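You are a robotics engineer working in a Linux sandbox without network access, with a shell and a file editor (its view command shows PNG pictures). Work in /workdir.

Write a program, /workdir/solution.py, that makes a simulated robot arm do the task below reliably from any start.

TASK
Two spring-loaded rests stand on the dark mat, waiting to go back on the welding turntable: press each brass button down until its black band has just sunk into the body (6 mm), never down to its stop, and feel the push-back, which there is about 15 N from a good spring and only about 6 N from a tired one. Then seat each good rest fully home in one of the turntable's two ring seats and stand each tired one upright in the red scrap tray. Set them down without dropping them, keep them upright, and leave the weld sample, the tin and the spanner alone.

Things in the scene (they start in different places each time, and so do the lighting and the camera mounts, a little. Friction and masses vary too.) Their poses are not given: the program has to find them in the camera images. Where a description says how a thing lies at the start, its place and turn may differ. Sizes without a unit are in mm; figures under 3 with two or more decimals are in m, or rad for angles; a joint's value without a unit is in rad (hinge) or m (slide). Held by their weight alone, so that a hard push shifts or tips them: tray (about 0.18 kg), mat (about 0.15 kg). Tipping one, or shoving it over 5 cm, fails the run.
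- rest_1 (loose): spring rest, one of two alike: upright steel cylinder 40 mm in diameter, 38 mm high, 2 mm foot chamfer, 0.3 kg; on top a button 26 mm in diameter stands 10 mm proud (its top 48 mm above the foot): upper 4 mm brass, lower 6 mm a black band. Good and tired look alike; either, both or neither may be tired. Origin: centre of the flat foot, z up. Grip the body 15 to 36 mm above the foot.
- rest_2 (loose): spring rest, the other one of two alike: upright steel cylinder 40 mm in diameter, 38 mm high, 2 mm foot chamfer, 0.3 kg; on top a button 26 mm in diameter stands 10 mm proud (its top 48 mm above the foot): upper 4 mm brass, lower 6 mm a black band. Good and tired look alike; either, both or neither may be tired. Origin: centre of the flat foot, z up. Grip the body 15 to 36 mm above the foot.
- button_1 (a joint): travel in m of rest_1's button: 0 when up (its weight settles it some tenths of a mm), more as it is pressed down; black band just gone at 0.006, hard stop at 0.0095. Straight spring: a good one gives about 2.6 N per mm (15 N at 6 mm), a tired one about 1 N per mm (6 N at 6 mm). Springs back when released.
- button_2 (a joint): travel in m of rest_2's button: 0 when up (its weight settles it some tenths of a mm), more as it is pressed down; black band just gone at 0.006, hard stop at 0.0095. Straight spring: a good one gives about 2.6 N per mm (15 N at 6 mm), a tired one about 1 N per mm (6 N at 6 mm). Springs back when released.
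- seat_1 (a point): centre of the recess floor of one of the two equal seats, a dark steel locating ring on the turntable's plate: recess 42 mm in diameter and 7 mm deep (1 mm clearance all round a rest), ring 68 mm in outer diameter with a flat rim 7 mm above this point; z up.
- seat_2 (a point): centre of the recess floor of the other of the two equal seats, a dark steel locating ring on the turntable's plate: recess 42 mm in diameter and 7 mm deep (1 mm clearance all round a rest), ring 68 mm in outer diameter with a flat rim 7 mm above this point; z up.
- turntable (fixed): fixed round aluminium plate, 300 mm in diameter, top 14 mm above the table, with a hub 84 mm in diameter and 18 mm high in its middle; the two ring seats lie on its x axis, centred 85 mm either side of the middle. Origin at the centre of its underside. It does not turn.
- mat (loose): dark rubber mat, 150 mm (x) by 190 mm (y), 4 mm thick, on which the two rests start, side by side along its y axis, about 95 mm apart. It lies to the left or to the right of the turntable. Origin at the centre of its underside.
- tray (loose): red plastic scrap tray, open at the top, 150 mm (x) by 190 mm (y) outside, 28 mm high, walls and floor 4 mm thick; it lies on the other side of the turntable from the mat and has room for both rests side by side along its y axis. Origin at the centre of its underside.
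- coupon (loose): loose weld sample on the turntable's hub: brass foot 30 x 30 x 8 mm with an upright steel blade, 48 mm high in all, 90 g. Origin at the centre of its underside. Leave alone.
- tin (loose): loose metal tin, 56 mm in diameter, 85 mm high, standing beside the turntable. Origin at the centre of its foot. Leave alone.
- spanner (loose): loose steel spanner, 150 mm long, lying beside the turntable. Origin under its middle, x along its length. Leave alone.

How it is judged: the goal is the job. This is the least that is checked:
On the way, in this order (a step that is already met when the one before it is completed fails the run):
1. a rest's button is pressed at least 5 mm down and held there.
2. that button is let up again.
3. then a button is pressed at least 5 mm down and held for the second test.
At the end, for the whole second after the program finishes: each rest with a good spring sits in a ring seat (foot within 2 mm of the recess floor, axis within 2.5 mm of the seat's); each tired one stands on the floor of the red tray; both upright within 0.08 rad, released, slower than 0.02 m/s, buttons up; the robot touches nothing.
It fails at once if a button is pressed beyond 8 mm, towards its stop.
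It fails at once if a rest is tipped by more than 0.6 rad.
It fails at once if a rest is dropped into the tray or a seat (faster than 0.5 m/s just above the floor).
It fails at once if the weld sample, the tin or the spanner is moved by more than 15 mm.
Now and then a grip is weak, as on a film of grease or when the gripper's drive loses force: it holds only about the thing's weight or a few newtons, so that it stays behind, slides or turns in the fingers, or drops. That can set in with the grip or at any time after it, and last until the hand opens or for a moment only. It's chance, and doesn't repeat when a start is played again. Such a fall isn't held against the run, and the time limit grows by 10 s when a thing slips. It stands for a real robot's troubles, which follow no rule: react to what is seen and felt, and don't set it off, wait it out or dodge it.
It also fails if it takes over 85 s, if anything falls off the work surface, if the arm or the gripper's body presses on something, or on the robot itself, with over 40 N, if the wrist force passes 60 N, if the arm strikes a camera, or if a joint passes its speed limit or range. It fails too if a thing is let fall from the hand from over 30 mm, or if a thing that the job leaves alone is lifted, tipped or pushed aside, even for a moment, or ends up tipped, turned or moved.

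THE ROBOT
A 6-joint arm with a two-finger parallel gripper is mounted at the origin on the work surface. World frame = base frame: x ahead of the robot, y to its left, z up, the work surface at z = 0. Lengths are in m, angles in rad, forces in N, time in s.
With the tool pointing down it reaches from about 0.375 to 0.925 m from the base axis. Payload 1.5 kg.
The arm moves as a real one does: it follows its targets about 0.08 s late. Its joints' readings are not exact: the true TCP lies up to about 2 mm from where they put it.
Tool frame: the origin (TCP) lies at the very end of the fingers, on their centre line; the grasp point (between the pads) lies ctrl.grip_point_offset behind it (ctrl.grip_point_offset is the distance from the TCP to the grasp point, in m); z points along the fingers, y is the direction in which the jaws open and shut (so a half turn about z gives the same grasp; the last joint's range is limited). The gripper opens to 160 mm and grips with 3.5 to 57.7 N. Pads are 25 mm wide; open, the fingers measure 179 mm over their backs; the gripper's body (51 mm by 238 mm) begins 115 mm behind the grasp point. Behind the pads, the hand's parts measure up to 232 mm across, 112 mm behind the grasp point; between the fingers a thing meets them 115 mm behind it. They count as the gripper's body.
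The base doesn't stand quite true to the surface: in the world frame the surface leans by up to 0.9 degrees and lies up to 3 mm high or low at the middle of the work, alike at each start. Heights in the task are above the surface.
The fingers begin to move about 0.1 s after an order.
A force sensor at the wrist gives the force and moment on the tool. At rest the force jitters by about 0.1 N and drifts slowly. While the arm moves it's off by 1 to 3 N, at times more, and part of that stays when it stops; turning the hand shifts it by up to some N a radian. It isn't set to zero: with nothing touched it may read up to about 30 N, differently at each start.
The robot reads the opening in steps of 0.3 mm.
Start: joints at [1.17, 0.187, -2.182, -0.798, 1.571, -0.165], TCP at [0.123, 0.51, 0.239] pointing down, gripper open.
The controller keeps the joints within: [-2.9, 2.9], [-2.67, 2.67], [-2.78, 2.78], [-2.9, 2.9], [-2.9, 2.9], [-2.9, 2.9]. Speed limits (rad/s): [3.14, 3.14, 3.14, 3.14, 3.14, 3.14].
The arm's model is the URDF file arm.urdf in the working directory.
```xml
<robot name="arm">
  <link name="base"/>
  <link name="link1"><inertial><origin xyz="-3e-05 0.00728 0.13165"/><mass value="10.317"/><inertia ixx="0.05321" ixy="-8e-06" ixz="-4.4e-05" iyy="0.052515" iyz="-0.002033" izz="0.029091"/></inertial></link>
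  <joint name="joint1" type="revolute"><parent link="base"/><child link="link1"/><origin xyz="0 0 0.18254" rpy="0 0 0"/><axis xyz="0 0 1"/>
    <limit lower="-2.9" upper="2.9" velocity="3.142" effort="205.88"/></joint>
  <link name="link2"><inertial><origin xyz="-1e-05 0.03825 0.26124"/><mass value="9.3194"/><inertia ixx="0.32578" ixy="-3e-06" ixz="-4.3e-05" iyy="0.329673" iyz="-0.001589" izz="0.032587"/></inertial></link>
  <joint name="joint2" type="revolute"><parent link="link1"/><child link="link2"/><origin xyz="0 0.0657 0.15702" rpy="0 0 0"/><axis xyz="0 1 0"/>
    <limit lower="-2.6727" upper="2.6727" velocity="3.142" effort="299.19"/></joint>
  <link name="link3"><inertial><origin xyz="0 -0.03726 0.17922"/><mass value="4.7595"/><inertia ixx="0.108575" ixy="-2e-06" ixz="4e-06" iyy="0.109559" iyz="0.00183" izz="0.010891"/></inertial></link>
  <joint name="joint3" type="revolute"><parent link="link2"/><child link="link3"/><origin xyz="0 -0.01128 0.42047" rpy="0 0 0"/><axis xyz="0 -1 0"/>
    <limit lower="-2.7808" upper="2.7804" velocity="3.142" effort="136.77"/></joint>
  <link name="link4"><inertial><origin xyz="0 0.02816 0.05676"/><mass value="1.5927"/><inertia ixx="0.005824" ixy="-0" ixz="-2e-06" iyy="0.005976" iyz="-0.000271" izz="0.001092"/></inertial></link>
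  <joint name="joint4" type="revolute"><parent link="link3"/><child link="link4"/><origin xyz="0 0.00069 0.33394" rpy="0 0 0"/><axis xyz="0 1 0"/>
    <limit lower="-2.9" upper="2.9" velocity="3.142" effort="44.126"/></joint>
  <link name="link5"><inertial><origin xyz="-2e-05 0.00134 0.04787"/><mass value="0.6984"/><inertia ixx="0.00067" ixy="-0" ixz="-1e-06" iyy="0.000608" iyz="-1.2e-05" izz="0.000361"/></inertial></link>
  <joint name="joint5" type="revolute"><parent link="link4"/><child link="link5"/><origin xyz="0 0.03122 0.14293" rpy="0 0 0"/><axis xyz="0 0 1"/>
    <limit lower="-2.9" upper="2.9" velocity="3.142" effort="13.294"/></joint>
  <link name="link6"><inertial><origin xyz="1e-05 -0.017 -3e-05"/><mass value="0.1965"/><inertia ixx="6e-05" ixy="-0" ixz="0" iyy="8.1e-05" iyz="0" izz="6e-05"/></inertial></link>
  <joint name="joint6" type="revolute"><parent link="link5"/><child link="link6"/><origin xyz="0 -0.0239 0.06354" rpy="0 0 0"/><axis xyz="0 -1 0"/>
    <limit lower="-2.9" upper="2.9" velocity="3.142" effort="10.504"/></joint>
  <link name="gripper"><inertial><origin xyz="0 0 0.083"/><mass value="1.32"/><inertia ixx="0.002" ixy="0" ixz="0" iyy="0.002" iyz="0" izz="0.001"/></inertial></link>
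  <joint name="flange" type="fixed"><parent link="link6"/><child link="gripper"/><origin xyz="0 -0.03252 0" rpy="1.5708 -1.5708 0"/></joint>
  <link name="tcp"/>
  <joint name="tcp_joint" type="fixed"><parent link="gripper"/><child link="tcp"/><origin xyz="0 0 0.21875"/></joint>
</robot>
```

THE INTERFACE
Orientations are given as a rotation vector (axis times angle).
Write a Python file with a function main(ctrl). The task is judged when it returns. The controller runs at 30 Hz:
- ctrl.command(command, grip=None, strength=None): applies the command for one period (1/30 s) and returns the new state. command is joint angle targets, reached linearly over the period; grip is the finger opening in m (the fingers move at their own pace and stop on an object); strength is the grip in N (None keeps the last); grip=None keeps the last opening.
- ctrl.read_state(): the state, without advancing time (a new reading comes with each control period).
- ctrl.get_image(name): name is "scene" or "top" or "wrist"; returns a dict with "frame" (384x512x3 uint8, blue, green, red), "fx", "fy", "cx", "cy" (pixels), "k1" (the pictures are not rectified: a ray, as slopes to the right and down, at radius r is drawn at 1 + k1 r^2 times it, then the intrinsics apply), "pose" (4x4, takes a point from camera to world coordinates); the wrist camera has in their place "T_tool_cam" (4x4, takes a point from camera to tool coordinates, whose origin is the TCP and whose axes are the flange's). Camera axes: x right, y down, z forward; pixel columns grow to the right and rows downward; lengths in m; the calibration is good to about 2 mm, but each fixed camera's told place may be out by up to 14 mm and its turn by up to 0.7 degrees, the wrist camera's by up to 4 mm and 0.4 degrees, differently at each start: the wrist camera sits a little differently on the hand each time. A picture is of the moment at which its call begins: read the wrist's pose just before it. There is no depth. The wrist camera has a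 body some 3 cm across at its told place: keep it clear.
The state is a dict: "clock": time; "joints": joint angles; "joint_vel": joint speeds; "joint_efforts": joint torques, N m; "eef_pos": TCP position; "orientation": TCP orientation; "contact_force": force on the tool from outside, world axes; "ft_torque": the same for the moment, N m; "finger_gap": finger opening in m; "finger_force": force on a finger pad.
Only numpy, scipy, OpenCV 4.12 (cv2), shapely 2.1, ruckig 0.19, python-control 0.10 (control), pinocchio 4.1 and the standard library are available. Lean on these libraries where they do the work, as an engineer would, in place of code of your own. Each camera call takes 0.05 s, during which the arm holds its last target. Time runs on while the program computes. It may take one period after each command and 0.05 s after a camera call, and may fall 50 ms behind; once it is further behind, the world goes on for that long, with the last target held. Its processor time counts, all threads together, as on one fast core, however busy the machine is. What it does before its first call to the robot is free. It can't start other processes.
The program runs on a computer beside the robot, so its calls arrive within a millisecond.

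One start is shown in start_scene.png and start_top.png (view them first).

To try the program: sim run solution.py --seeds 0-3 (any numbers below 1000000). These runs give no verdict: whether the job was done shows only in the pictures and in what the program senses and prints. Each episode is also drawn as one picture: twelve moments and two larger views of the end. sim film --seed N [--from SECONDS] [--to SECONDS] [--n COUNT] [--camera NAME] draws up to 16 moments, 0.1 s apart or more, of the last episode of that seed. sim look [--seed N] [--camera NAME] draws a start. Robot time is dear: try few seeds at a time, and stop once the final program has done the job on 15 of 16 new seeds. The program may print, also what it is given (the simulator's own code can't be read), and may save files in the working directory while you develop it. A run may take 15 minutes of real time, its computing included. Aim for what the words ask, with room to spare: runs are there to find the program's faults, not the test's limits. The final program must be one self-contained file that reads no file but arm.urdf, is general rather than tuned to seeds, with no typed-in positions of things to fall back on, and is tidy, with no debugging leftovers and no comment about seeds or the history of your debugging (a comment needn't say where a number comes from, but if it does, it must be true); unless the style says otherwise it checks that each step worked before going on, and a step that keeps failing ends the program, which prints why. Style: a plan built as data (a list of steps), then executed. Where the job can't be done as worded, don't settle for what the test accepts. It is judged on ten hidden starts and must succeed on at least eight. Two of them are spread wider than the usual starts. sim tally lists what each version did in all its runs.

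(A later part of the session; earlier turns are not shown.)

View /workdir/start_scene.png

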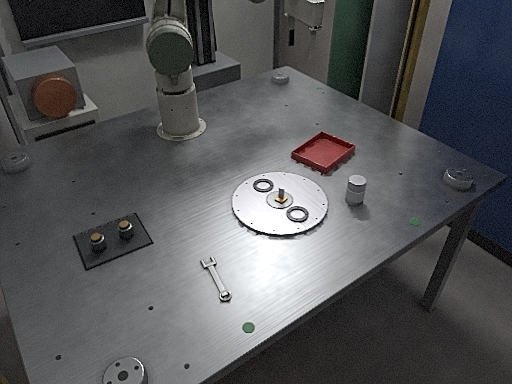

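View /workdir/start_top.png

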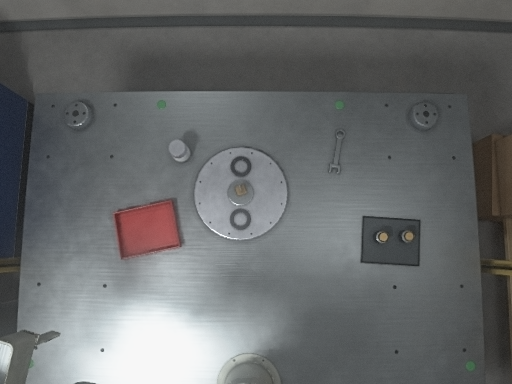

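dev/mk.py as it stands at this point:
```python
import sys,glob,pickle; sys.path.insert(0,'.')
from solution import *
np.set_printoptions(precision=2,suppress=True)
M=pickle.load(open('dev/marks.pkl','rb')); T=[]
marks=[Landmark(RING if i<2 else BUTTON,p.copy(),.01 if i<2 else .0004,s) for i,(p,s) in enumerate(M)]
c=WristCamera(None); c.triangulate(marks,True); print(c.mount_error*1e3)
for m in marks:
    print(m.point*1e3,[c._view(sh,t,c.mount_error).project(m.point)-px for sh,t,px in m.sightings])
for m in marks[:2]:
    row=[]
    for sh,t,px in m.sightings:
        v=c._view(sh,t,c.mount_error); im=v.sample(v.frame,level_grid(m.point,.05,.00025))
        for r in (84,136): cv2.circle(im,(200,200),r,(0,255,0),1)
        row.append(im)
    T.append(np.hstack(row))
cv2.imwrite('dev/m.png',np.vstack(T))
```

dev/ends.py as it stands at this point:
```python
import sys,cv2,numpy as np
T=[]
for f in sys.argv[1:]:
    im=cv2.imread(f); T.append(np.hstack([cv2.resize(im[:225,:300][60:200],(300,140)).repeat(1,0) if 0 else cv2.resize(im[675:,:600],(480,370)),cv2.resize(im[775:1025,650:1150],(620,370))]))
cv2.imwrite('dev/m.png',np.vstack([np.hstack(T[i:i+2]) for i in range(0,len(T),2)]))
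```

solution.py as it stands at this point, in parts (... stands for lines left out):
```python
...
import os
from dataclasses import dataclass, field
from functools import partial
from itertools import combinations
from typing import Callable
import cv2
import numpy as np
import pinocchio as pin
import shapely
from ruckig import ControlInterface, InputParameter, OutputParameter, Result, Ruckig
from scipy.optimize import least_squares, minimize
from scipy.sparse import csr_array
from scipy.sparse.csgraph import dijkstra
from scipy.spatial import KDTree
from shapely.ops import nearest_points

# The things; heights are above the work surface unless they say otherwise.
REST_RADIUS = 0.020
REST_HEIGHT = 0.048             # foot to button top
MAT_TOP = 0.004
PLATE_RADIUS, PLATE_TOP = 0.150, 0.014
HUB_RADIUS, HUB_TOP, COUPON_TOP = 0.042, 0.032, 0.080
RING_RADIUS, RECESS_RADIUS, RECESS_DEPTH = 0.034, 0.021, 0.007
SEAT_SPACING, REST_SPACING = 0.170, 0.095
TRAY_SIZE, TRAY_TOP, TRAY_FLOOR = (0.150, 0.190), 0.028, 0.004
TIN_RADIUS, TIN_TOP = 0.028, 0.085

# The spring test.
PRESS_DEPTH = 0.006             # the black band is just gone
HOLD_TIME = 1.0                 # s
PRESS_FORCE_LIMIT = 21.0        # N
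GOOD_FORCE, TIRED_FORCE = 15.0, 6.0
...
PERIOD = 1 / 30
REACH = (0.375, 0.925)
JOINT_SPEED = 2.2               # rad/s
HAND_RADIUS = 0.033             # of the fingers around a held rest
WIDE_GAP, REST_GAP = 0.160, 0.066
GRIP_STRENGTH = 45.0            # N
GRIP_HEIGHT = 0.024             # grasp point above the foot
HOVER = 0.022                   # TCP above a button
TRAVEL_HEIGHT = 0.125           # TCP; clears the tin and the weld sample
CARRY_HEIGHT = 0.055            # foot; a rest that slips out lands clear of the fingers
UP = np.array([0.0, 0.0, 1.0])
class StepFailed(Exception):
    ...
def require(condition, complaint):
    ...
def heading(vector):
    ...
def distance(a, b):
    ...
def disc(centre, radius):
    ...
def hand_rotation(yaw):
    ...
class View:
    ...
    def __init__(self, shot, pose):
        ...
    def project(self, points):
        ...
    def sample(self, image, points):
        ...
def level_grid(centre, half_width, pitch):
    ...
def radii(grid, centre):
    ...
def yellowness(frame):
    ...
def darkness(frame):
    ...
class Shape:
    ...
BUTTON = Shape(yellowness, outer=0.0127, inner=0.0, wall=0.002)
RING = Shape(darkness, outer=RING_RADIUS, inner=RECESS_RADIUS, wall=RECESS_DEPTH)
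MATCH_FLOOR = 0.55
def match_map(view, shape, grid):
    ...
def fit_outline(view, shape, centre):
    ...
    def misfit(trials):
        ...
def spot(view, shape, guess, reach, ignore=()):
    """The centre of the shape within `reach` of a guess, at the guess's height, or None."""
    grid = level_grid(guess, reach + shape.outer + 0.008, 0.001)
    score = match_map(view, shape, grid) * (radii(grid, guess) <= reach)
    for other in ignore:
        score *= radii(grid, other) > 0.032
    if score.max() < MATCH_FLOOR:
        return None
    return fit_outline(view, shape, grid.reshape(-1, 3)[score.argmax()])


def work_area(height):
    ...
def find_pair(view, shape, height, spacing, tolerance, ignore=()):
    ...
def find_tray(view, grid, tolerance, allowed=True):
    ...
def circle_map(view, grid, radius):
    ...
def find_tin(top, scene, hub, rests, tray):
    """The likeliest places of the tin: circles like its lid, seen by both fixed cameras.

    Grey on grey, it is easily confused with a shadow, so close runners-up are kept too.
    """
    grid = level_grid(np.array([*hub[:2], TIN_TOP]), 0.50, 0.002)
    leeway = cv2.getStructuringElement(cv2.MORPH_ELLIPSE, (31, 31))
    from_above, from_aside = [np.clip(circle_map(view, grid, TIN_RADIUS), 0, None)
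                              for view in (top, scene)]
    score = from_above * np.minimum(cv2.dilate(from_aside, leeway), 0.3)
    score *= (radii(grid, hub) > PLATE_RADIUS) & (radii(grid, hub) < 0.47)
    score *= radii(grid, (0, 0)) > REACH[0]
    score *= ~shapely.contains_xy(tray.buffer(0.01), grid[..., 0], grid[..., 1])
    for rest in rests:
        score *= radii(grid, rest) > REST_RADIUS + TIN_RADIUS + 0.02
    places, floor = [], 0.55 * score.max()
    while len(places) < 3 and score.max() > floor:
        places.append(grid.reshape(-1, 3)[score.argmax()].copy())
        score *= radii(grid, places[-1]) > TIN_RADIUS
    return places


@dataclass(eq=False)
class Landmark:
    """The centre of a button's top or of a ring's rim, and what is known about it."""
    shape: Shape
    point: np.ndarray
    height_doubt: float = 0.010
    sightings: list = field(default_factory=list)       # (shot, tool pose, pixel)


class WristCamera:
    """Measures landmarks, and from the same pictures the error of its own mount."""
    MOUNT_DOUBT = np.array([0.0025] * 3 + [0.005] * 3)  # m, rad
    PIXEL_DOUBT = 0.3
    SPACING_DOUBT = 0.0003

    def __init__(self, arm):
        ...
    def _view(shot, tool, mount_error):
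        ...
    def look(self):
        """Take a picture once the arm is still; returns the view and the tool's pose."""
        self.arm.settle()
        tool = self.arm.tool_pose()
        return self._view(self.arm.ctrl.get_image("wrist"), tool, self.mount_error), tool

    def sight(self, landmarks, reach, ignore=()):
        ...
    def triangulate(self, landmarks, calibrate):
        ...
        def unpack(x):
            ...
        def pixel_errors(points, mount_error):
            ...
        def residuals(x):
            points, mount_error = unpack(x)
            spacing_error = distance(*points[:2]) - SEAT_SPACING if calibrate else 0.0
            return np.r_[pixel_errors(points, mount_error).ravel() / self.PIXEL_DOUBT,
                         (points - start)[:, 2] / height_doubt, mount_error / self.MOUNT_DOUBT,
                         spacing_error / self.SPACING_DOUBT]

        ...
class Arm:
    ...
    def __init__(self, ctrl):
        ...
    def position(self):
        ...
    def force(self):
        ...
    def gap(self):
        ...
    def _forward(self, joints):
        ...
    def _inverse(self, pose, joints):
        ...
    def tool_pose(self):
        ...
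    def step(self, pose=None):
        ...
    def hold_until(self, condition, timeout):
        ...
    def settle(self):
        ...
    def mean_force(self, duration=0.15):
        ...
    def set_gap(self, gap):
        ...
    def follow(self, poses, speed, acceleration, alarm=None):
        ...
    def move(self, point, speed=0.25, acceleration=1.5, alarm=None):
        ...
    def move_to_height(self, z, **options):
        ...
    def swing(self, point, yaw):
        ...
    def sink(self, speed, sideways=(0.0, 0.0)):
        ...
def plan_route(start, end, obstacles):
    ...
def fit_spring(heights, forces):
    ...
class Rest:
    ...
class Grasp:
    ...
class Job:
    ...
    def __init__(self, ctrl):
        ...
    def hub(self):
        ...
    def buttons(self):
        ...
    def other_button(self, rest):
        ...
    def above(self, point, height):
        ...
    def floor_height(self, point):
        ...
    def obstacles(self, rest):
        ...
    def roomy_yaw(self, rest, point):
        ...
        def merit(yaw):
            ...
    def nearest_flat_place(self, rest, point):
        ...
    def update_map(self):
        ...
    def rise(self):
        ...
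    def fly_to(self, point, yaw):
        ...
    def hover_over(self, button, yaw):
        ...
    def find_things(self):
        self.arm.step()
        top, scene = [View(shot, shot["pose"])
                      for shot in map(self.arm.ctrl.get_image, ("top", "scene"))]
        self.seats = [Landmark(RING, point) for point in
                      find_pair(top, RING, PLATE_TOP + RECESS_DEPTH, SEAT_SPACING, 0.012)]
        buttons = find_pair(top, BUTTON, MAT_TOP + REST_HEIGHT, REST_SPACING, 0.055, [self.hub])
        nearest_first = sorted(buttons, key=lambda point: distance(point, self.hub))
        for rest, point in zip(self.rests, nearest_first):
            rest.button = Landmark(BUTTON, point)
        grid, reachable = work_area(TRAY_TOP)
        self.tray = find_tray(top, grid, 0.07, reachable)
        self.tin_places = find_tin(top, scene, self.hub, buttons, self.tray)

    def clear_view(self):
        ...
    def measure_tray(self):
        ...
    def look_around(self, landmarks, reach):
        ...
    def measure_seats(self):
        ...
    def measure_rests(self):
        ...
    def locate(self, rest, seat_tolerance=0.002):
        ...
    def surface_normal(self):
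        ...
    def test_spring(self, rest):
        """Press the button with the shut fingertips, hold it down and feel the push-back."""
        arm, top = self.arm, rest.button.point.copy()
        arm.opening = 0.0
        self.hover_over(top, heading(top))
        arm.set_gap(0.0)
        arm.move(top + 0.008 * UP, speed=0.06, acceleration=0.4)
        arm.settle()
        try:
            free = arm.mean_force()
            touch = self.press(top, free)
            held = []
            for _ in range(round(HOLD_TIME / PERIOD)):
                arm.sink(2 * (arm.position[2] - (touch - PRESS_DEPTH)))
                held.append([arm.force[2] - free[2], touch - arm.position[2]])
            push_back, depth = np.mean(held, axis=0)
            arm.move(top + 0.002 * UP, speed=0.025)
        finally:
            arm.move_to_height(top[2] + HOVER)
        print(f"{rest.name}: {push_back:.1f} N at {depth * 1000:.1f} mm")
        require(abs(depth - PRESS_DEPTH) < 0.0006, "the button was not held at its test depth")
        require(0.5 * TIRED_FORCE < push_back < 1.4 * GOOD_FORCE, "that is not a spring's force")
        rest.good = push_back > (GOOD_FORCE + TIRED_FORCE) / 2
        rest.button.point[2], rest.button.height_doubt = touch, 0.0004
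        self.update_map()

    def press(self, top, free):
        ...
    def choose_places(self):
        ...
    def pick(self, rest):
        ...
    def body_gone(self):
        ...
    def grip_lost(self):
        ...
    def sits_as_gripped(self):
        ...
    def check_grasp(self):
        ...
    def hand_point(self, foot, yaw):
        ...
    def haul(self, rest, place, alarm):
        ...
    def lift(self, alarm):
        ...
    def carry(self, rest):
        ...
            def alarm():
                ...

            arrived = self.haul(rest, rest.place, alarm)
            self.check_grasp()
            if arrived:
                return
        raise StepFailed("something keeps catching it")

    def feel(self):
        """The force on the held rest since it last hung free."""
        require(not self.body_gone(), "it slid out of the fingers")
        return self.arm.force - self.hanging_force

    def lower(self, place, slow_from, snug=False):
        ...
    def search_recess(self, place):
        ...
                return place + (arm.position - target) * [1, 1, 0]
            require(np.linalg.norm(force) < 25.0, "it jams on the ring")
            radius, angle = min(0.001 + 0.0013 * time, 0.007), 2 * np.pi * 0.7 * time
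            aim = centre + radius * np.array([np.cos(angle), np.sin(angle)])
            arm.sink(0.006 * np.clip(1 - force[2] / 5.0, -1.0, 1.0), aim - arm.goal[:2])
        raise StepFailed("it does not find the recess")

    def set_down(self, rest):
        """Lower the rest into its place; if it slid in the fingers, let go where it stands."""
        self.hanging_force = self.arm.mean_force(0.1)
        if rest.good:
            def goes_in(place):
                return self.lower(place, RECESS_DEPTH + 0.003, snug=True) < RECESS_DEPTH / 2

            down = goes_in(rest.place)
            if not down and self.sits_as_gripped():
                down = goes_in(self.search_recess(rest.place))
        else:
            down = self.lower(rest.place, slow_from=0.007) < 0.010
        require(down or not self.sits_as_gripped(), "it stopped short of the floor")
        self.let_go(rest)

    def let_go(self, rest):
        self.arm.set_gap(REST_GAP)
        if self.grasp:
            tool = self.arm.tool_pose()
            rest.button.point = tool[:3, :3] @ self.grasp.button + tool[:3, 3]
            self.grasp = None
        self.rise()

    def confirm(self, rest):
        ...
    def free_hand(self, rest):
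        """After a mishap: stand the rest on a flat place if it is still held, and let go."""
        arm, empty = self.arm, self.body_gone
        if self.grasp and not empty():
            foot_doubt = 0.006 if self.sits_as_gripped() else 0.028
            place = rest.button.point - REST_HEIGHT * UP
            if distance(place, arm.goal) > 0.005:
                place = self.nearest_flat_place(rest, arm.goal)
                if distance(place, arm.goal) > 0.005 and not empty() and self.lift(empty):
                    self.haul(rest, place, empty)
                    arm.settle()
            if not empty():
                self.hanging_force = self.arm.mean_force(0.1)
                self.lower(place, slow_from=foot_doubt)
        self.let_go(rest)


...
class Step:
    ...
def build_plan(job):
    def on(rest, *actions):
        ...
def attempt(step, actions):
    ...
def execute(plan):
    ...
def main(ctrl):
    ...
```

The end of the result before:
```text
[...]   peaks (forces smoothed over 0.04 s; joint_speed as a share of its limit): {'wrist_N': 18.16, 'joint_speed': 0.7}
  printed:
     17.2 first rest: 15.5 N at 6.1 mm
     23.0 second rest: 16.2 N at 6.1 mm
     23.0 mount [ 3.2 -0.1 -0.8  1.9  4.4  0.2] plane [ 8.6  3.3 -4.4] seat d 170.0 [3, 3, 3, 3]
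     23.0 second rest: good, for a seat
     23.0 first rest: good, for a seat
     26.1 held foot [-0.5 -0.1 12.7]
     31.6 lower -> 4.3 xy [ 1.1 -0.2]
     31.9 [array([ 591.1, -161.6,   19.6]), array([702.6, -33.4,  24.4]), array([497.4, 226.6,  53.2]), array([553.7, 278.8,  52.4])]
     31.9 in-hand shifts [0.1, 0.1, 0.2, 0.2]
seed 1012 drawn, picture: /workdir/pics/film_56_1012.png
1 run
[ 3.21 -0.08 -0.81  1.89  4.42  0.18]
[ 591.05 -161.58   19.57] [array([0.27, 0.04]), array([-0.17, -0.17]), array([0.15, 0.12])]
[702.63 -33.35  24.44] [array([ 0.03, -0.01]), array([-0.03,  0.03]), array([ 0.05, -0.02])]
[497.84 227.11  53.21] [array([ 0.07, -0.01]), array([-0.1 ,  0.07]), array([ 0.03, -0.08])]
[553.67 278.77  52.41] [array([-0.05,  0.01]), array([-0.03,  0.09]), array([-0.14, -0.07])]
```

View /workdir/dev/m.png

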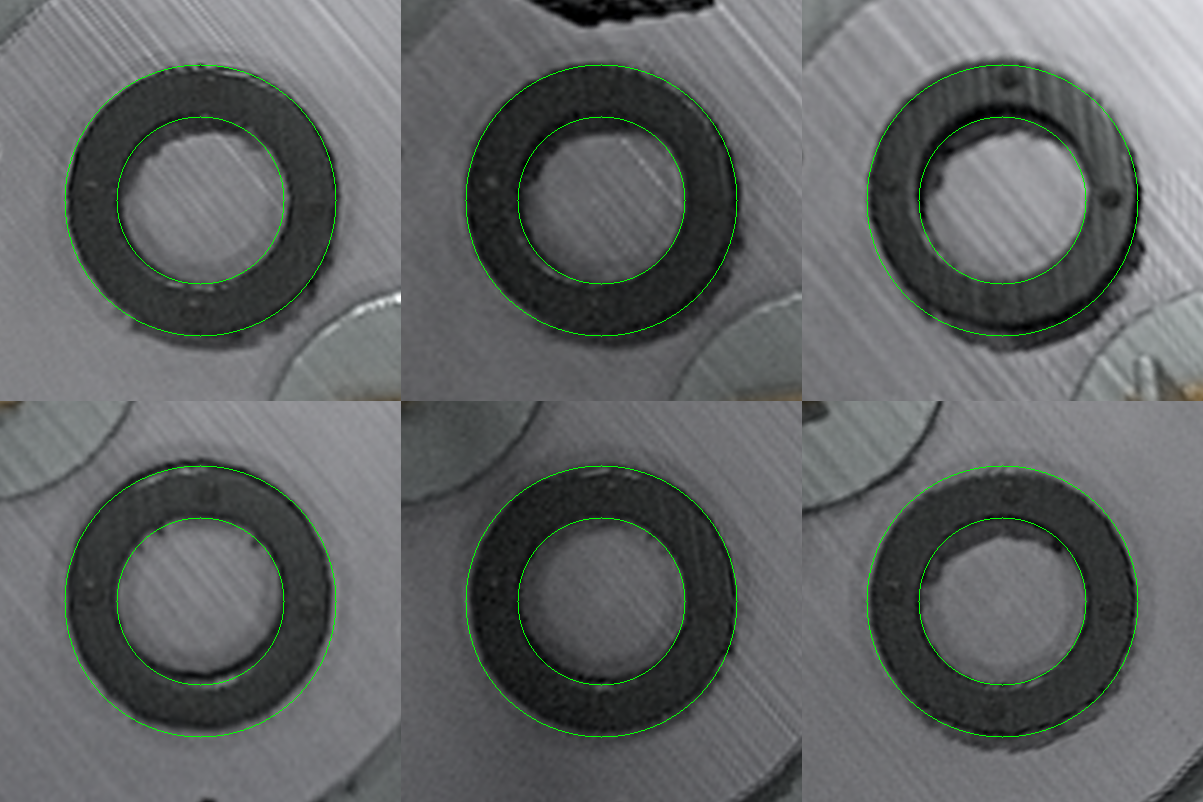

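```bash
cd /workdir; python - <<'E'
s=open('solution.py').read()
def rep(a,b,n=1):
    global s
    assert s.count(a)==n,(a,s.count(a)); s=s.replace(a,b)
rep('''            spacing_error = distance(*points[:2]) - SEAT_SPACING if calibrate else 0.0
''','''            seat_errors = ([distance(*points[:2]) - SEAT_SPACING, points[0, 2] - points[1, 2]]
                           if calibrate else [0.0, 0.0])
''')
rep('spacing_error / self.SPACING_DOUBT]','seat_errors / self.SEAT_DOUBT]')
rep('    SPACING_DOUBT = 0.0003\n','    SEAT_DOUBT = np.array([0.0003, 0.001])              # their spacing, their being level\n')
a=s.index('    def set_down'); b=s.index('    def let_go')
s=s[:a]+'''    def feel_rim(self, rest):
        """Stand the held rest on the ring's rim, and correct the seat's height by that touch."""
        arm = self.arm
        aside = 0.16 * (rest.place - self.hub) * [1, 1, 0]
        clear = arm.goal[2] + RECESS_DEPTH + 0.004
        arm.move_to_height(clear, speed=0.06, acceleration=0.6)
        arm.move(arm.goal[:3] + aside, speed=0.06, acceleration=0.6)
        self.note_hanging()
        error = self.lower(rest.place + aside + RECESS_DEPTH * UP, slow_from=0.006)
        self.check_grasp()
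        rest.place = rest.place + error * UP
        arm.move_to_height(arm.goal[2] + 0.005, speed=0.06, acceleration=0.6)
        arm.move(arm.goal[:3] - aside, speed=0.06, acceleration=0.6)
        self.note_hanging()

    def insert(self, rest):
        """Push the rest into its seat, feeling for rim and recess if need be; True once home."""
        def goes_home(place):
            return self.lower(place, RECESS_DEPTH + 0.003, snug=True) < 0.0018

        if goes_home(rest.place):
            return True
        if not self.sits_as_gripped():
            return False
        self.feel_rim(rest)
        return goes_home(rest.place) or goes_home(self.search_recess(rest.place))

    def set_down(self, rest):
        """Lower the rest into its place; if it slid in the fingers, let go where it stands."""
        self.note_hanging()
        down = self.insert(rest) if rest.good else self.lower(rest.place, slow_from=0.007) < 0.010
        require(down or not self.sits_as_gripped(), "it stopped short of the floor")
        self.let_go(rest)

'''+s[b:]
rep('                self.hanging_force = self.arm.mean_force(0.1)\n','                self.note_hanging()\n')
rep('''    def feel(self):''','''    def note_hanging(self):
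        self.arm.settle()
        self.hanging_force = self.arm.mean_force(0.1)

    def feel(self):''')
rep('''        self.arm.settle()
        self.hanging_force = self.arm.mean_force(0.1)''','''        self.hanging_force = self.arm.mean_force(0.2)''')
rep('''        self.arm.step()
        top, scene''','''        self.arm.step()
        top, scene''')
rep('''        self.note_hanging()
        error =''','''        arm.settle()
        self.note_hanging()
        error =''')
rep('''speed=0.06, acceleration=0.6)
        self.note_hanging()

''','''speed=0.06, acceleration=0.6)
        arm.settle()
        self.note_hanging()

''')
rep("radii(grid, other) > 0.032","radii(grid, other) > 0.038")
open('solution.py','w').write(s)
E
python dev/mk.py; awk 'length>100{print FILENAME": "FNR}' solution.py
cat solution.py dev/wrap.py > dev_run.py; sim run dev_run.py --seeds 1012 | grep -v "good, for\|tired, for\|printed"
cat > dev/inj_off.py <<'E'
_cp=Job.choose_places
def _cp2(self):
    _cp(self)
    for r,o in zip(self.rests,([0,0,-.005],[.002,-.0025,.002])): r.place=r.place+o
Job.choose_places=_cp2
E
cat solution.py dev/wrap.py dev/inj_off.py > dev_a.py; sim run dev_a.py --seeds 4 | grep -v "good, for\|tired, for\|printed"
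```

```text
[ 2.9  -0.48 -1.23  0.53  5.53  0.42]
[ 591.35 -161.56   20.87] [array([0.11, 0.2 ]), array([-0.15, -0.05]), array([0.23, 0.45])]
[702.66 -33.11  23.66] [array([ 0.14, -0.23]), array([-0.02, -0.08]), array([-0.04, -0.2 ])]
[497.78 227.08  53.21] [array([ 0.07, -0.01]), array([-0.09,  0.05]), array([ 0.04, -0.08])]
[553.72 278.81  52.4 ] [array([-0.04,  0.01]), array([-0.02,  0.1 ]), array([-0.14, -0.06])]
seed 1012: ran (53.13 s, 0.21 s of it while the program computed)
  peaks (forces smoothed over 0.04 s; joint_speed as a share of its limit): {'wrist_N': 18.1, 'joint_speed': 0.7}
     17.2 first rest: 15.4 N at 6.1 mm
     23.0 second rest: 16.2 N at 6.1 mm
     23.0 mount [ 3.  -0.7 -1.1 -0.   5.   0.3] plane [ 5.   1.4 -2. ] seat d 170.0 [3, 3, 3, 3]
     26.0 held foot [-0.6 -0.3 12.7]
     31.5 lower -> 3.1 xy [ 1.4 -0.4]
     33.6 lower -> 3.2 xy [ 1.1 -0.4]
     36.4 lower -> -0.0 xy [ 1.4 -0.6]
     38.9 foot err [ 2.4 -0.7  0.6] True
     43.2 held foot [-0.2 -0.3 12.6]
     49.2 lower -> -1.1 xy [ 0.4 -0.2]
     51.8 foot err [ 1.2  0.1 -0.9] True
     51.8 Done: both rests are tested and put away.
     51.8 in-hand shifts [0.0, 0.0, 0.0, 0.1, 0.2, 0.0, 0.1, 0.2]
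seed 1012 drawn, picture: /workdir/pics/film_57_1012.png
1 run
seed 4: ran (57.33 s, 0.17 s of it while the program computed)
  peaks (forces smoothed over 0.04 s; joint_speed as a share of its limit): {'wrist_N': 18.79, 'joint_speed': 0.7}
     15.4 first rest: 15.8 N at 6.1 mm
     21.4 second rest: 16.7 N at 6.1 mm
     21.4 mount [ 0.5  1.4 -5.3 -2.8  3.1  0.6] plane [ 0.1 -1.7  3.5] seat d 169.9 [3, 3, 3, 3]
     24.5 held foot [-0.3 -0.2 12.6]
     29.9 lower -> 3.8 xy [ 0.6 -0.2]
     32.1 lower -> 3.8 xy [ 0.9 -0.3]
     34.9 lower -> 0.1 xy [ 0.5 -0.1]
     37.5 foot err [ 0.6 -0.1  0.6] True
     41.8 held foot [-0.4 -0.5 12.6]
     46.9 lower -> 3.5 xy [ 1.5 -0.6]
     49.6 lower -> -3.3 xy [ 1.1 -0.4]
     51.8 lower -> 6.8 xy [ 1.4 -0.6]
     53.4 lower -> 0.1 xy [0.9 0.3]
     56.0 foot err [-1.6  2.3 -0.6] True
     56.0 Done: both rests are tested and put away.
     56.0 in-hand shifts [0.1, 0.1, 0.2, 0.3, 0.2, 0.1, 0.0, 0.2, 0.2, 0.1]
seed 4 drawn, picture: /workdir/pics/film_58_4.png
1 run
```

```bash
cd /workdir; python - <<'E'
s=open('solution.py').read()
a='''        return goes_home(rest.place) or goes_home(self.search_recess(rest.place))
'''
assert a in s
s=s.replace(a,'''        if goes_home(rest.place):
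            return True
        recess = self.search_recess(rest.place)
        if not goes_home(recess):
            return False
        rest.place = recess
        return True
''')
open('solution.py','w').write(s)
E
python -m pyflakes solution.py 2>&1 | head; for n in $(grep -oP '^[A-Z_, ]+(?= =)' solution.py | tr ',' ' '); do [ $(grep -c "\b$n\b" solution.py) -lt 2 ] && echo unused $n; done; sed -n '/def free_hand/,$p' solution.py
```

```text
unused HUB_TOP
    def free_hand(self, rest):
        """After a mishap: stand the rest on a flat place if it is still held, and let go."""
        arm, empty = self.arm, self.body_gone
        if self.grasp and not empty():
            foot_doubt = 0.006 if self.sits_as_gripped() else 0.028
            place = rest.button.point - REST_HEIGHT * UP
            if distance(place, arm.goal) > 0.005:
                place = self.nearest_flat_place(rest, arm.goal)
                if distance(place, arm.goal) > 0.005 and not empty() and self.lift(empty):
                    self.haul(rest, place, empty)
                    arm.settle()
            if not empty():
                self.note_hanging()
                self.lower(place, slow_from=foot_doubt)
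        self.let_go(rest)


# ---------------------------------------------------------------------------------- the plan

@dataclass
class Step:
    """Actions that raise StepFailed if they do not work; `recovery` runs before each new try."""
    name: str
    actions: list
    recovery: list = field(default_factory=list)
    tries: int = 2
    done: Callable = lambda: False


def build_plan(job):
    def on(rest, *actions):
        return [partial(action, rest) for action in actions]

    return [
        Step("find the things", [job.find_things], recovery=[job.clear_view], tries=3),
        Step("measure the tray", [job.measure_tray]),
        Step("measure the seats", [job.measure_seats]),
        Step("measure the rests", [job.measure_rests]),
        *[Step(f"test the {rest.name}", on(rest, job.test_spring), tries=3) for rest in job.rests],
        Step("choose their places", [job.choose_places]),
        *[Step(f"put the {rest.name} away",
               on(rest, job.pick, job.carry, job.set_down, job.confirm),
               recovery=on(rest, job.free_hand, job.locate), tries=6,
               done=lambda rest=rest: rest.placed) for rest in job.rests],
    ]


def attempt(step, actions):
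    try:
        for action in actions:
            if step.done():
                break
            action()
    except StepFailed as failure:
        print(f"{step.name}: {failure}")
        return False
    return True


def execute(plan):
    for step in plan:
        if not any(attempt(step, (step.recovery if retry else []) + step.actions)
                   for retry in range(step.tries)):
            print(f"Stopped: could not {step.name} in {step.tries} tries.")
            return
    print("Done: both rests are tested and put away.")


def main(ctrl):
    execute(build_plan(Job(ctrl)))
```

```bash
cd /workdir; sed -i 's/^HUB_RADIUS, HUB_TOP, COUPON_TOP = 0.042, 0.032, 0.080/HUB_RADIUS, COUPON_TOP = 0.042, 0.080/' solution.py; sim run solution.py --seeds 2000-2007 | grep -v "printed\|drawn\|good, for\|tired, for"; python dev/ends.py pics/film_*_200[0-7].png
```

View /workdir/dev/m.png

```text
seed 2000: ran (49.14 s, 0.23 s of it while the program computed)
  peaks (forces smoothed over 0.04 s; joint_speed as a share of its limit): {'wrist_N': 17.54, 'joint_speed': 0.7}
    first rest: 15.9 N at 6.1 mm
    second rest: 6.2 N at 6.0 mm
    Done: both rests are tested and put away.
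seed 2001: ran (53.26 s, 0.21 s of it while the program computed)
  peaks (forces smoothed over 0.04 s; joint_speed as a share of its limit): {'wrist_N': 19.1, 'joint_speed': 0.7}
    first rest: 15.6 N at 6.1 mm
    second rest: 17.0 N at 6.1 mm
    put the second rest away: the grip has no force
    Done: both rests are tested and put away.
seed 2002: ran (48.34 s, 0.23 s of it while the program computed)
  peaks (forces smoothed over 0.04 s; joint_speed as a share of its limit): {'wrist_N': 18.17, 'joint_speed': 0.7}
    first rest: 15.5 N at 6.1 mm
    second rest: 16.3 N at 6.1 mm
    Done: both rests are tested and put away.
seed 2003: ran (47.52 s, 0.23 s of it while the program computed)
  peaks (forces smoothed over 0.04 s; joint_speed as a share of its limit): {'wrist_N': 18.82, 'joint_speed': 0.7}
    first rest: 15.8 N at 6.1 mm
    second rest: 16.5 N at 6.1 mm
    Done: both rests are tested and put away.
seed 2004: ran (50.98 s, 0.23 s of it while the program computed)
  peaks (forces smoothed over 0.04 s; joint_speed as a share of its limit): {'wrist_N': 6.6, 'joint_speed': 0.7}
    first rest: 6.1 N at 6.1 mm
    second rest: 6.1 N at 6.1 mm
    Done: both rests are tested and put away.
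seed 2005: ran (49.78 s, 0.16 s of it while the program computed)
  peaks (forces smoothed over 0.04 s; joint_speed as a share of its limit): {'wrist_N': 17.34, 'joint_speed': 0.7}
    first rest: 6.2 N at 6.1 mm
    second rest: 15.6 N at 6.1 mm
    Done: both rests are tested and put away.
seed 2006: ran (47.52 s, 0.2 s of it while the program computed)
  peaks (forces smoothed over 0.04 s; joint_speed as a share of its limit): {'wrist_N': 18.39, 'joint_speed': 0.7}
    first rest: 16.1 N at 6.1 mm
    second rest: 16.3 N at 6.1 mm
    Done: both rests are tested and put away.
seed 2007: ran (49.76 s, 0.17 s of it while the program computed)
  peaks (forces smoothed over 0.04 s; joint_speed as a share of its limit): {'wrist_N': 18.7, 'joint_speed': 0.7}
    first rest: 15.6 N at 6.1 mm
    second rest: 16.6 N at 6.1 mm
    Done: both rests are tested and put away.
8 run
```

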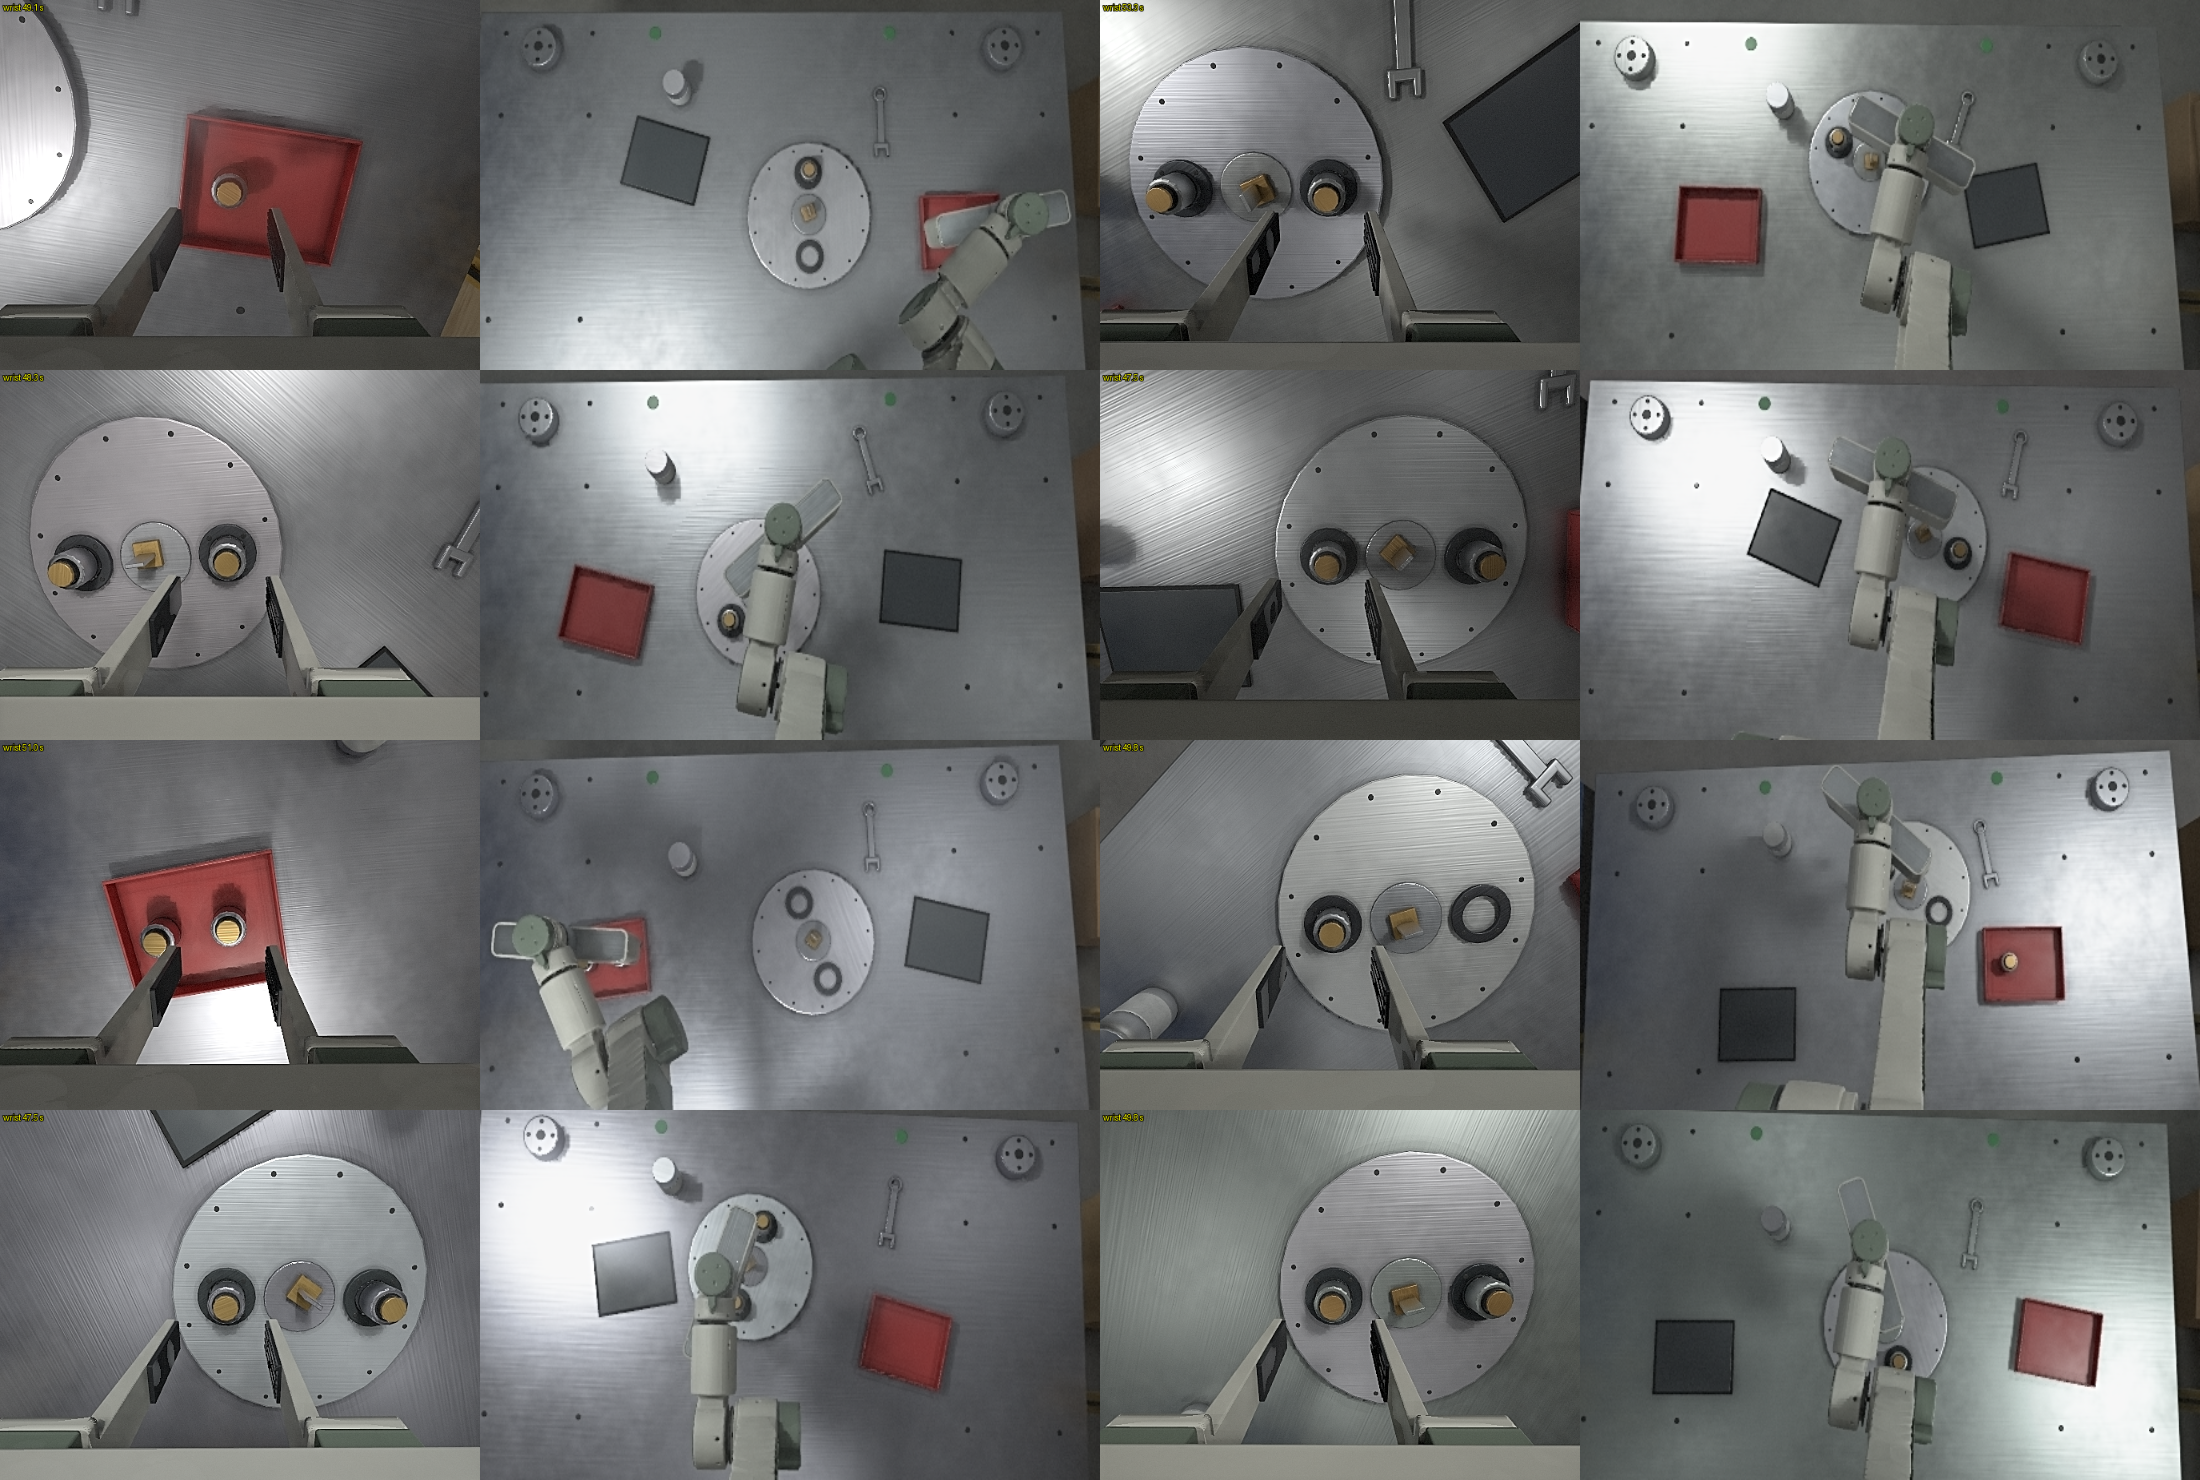

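```bash
cd /workdir; sim run solution.py --seeds 2008-2015 | grep -v "printed\|drawn\|good, for\|tired, for"; python dev/ends.py pics/film_*_200[89].png pics/film_*_201[0-5].png; rm -f dev_*.py; sim tally | tail -12
```

View /workdir/dev/m.png

```text
seed 2008: ran (47.83 s, 0.22 s of it while the program computed)
  peaks (forces smoothed over 0.04 s; joint_speed as a share of its limit): {'wrist_N': 6.4, 'joint_speed': 0.7}
    first rest: 6.1 N at 6.1 mm
    second rest: 6.1 N at 6.1 mm
    Done: both rests are tested and put away.
seed 2009: ran (54.03 s, 0.22 s of it while the program computed)
  peaks (forces smoothed over 0.04 s; joint_speed as a share of its limit): {'wrist_N': 17.74, 'joint_speed': 0.7}
    first rest: 16.0 N at 6.1 mm
    second rest: 6.2 N at 6.1 mm
    put the first rest away: the grip has no force
    Done: both rests are tested and put away.
seed 2010: ran (47.82 s, 0.2 s of it while the program computed)
  peaks (forces smoothed over 0.04 s; joint_speed as a share of its limit): {'wrist_N': 16.7, 'joint_speed': 0.7}
    first rest: 15.1 N at 6.1 mm
    second rest: 15.3 N at 6.1 mm
    Done: both rests are tested and put away.
seed 2011: ran (48.12 s, 0.2 s of it while the program computed)
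  peaks (forces smoothed over 0.04 s; joint_speed as a share of its limit): {'wrist_N': 17.21, 'joint_speed': 0.7}
    first rest: 15.5 N at 6.1 mm
    second rest: 5.9 N at 6.1 mm
    Done: both rests are tested and put away.
seed 2012: ran (49.09 s, 0.21 s of it while the program computed)
  peaks (forces smoothed over 0.04 s; joint_speed as a share of its limit): {'wrist_N': 18.27, 'joint_speed': 0.7}
    first rest: 5.8 N at 6.1 mm
    second rest: 16.5 N at 6.1 mm
    Done: both rests are tested and put away.
seed 2013: ran (49.33 s, 0.17 s of it while the program computed)
  peaks (forces smoothed over 0.04 s; joint_speed as a share of its limit): {'wrist_N': 6.58, 'joint_speed': 0.7}
    first rest: 6.2 N at 6.1 mm
    second rest: 6.0 N at 6.1 mm
    Done: both rests are tested and put away.
seed 2014: ran (50.12 s, 0.2 s of it while the program computed)
  peaks (forces smoothed over 0.04 s; joint_speed as a share of its limit): {'wrist_N': 17.82, 'joint_speed': 0.7}
    first rest: 6.2 N at 6.1 mm
    second rest: 15.9 N at 6.1 mm
    Done: both rests are tested and put away.
seed 2015: ran (56.26 s, 0.21 s of it while the program computed)
  peaks (forces smoothed over 0.04 s; joint_speed as a share of its limit): {'wrist_N': 18.87, 'joint_speed': 0.7}
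    first rest: 16.6 N at 6.1 mm
    second rest: 16.0 N at 6.1 mm
    Done: both rests are tested and put away.
8 run
version 7, dev_run.py: 2 runs, on seeds 2,4; peak wrist force 24 N, highest fall 0 mm, largest shift of a thing to be left alone 0 mm
version 8, dev_run.py: 2 runs, on seeds 2,4; peak wrist force 19 N, highest fall 0 mm, largest shift of a thing to be left alone 0 mm
version 9, dev_a.py: 1 runs, on seeds 3; peak wrist force 17 N, highest fall 30 mm, largest shift of a thing to be left alone 0 mm
version 10, dev_b.py: 1 runs, on seeds 4; peak wrist force 19 N, highest fall 16 mm, largest shift of a thing to be left alone 0 mm
version 11, dev_a.py: 2 runs, on seeds 3,5; peak wrist force 17 N, highest fall 34 mm, largest shift of a thing to be left alone 0 mm
version 12, dev_b.py: 2 runs, on seeds 1,4; peak wrist force 19 N, highest fall 22 mm, largest shift of a thing to be left alone 0 mm
version 13, dev_run.py: 6 runs, on seeds 106,122,124,130,138,142; peak wrist force 18 N, highest fall 0 mm, largest shift of a thing to be left alone 0 mm
version 14, solution.py: 16 runs, on seeds 1000-1015; peak wrist force 29 N, highest fall 0 mm, largest shift of a thing to be left alone 0 mm
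version 15, dev_run.py: 1 runs, on seeds 1012; peak wrist force 18 N, highest fall 0 mm, largest shift of a thing to be left alone 0 mm
version 16, dev_run.py: 1 runs, on seeds 1012; peak wrist force 18 N, highest fall 0 mm, largest shift of a thing to be left alone 0 mm
version 17, dev_a.py: 1 runs, on seeds 4; peak wrist force 19 N, highest fall 0 mm, largest shift of a thing to be left alone 0 mm
version 18, solution.py as it stands: 16 runs, on seeds 2000-2015; peak wrist force 19 N, highest fall 0 mm, largest shift of a thing to be left alone 0 mm
```

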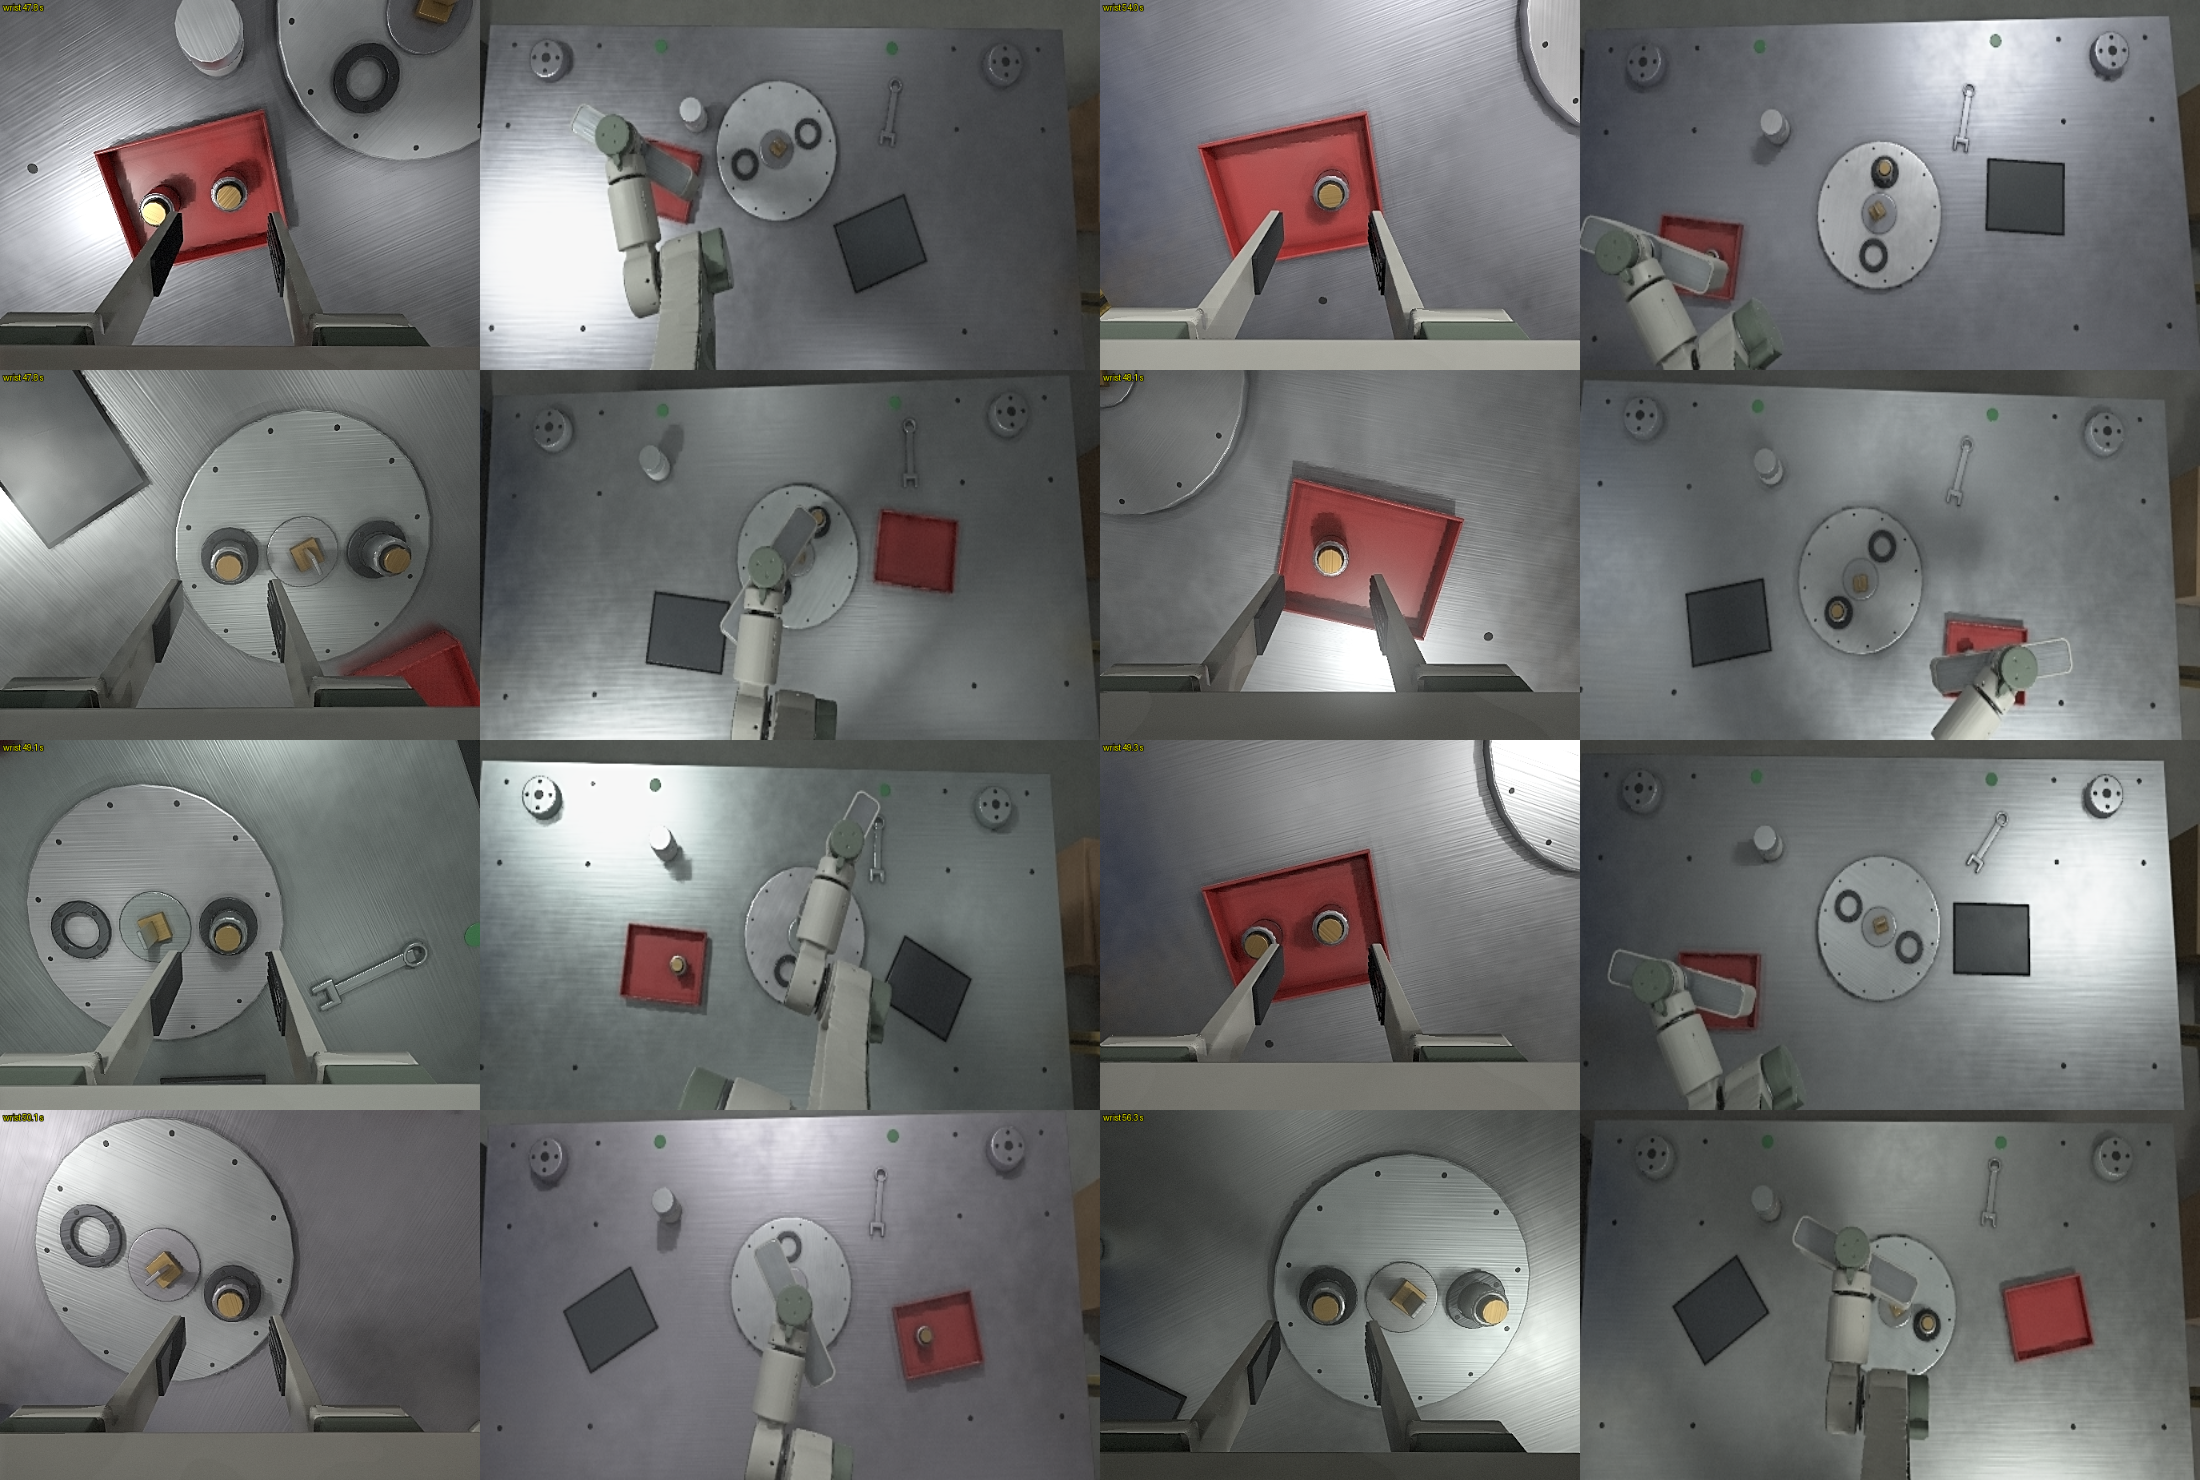

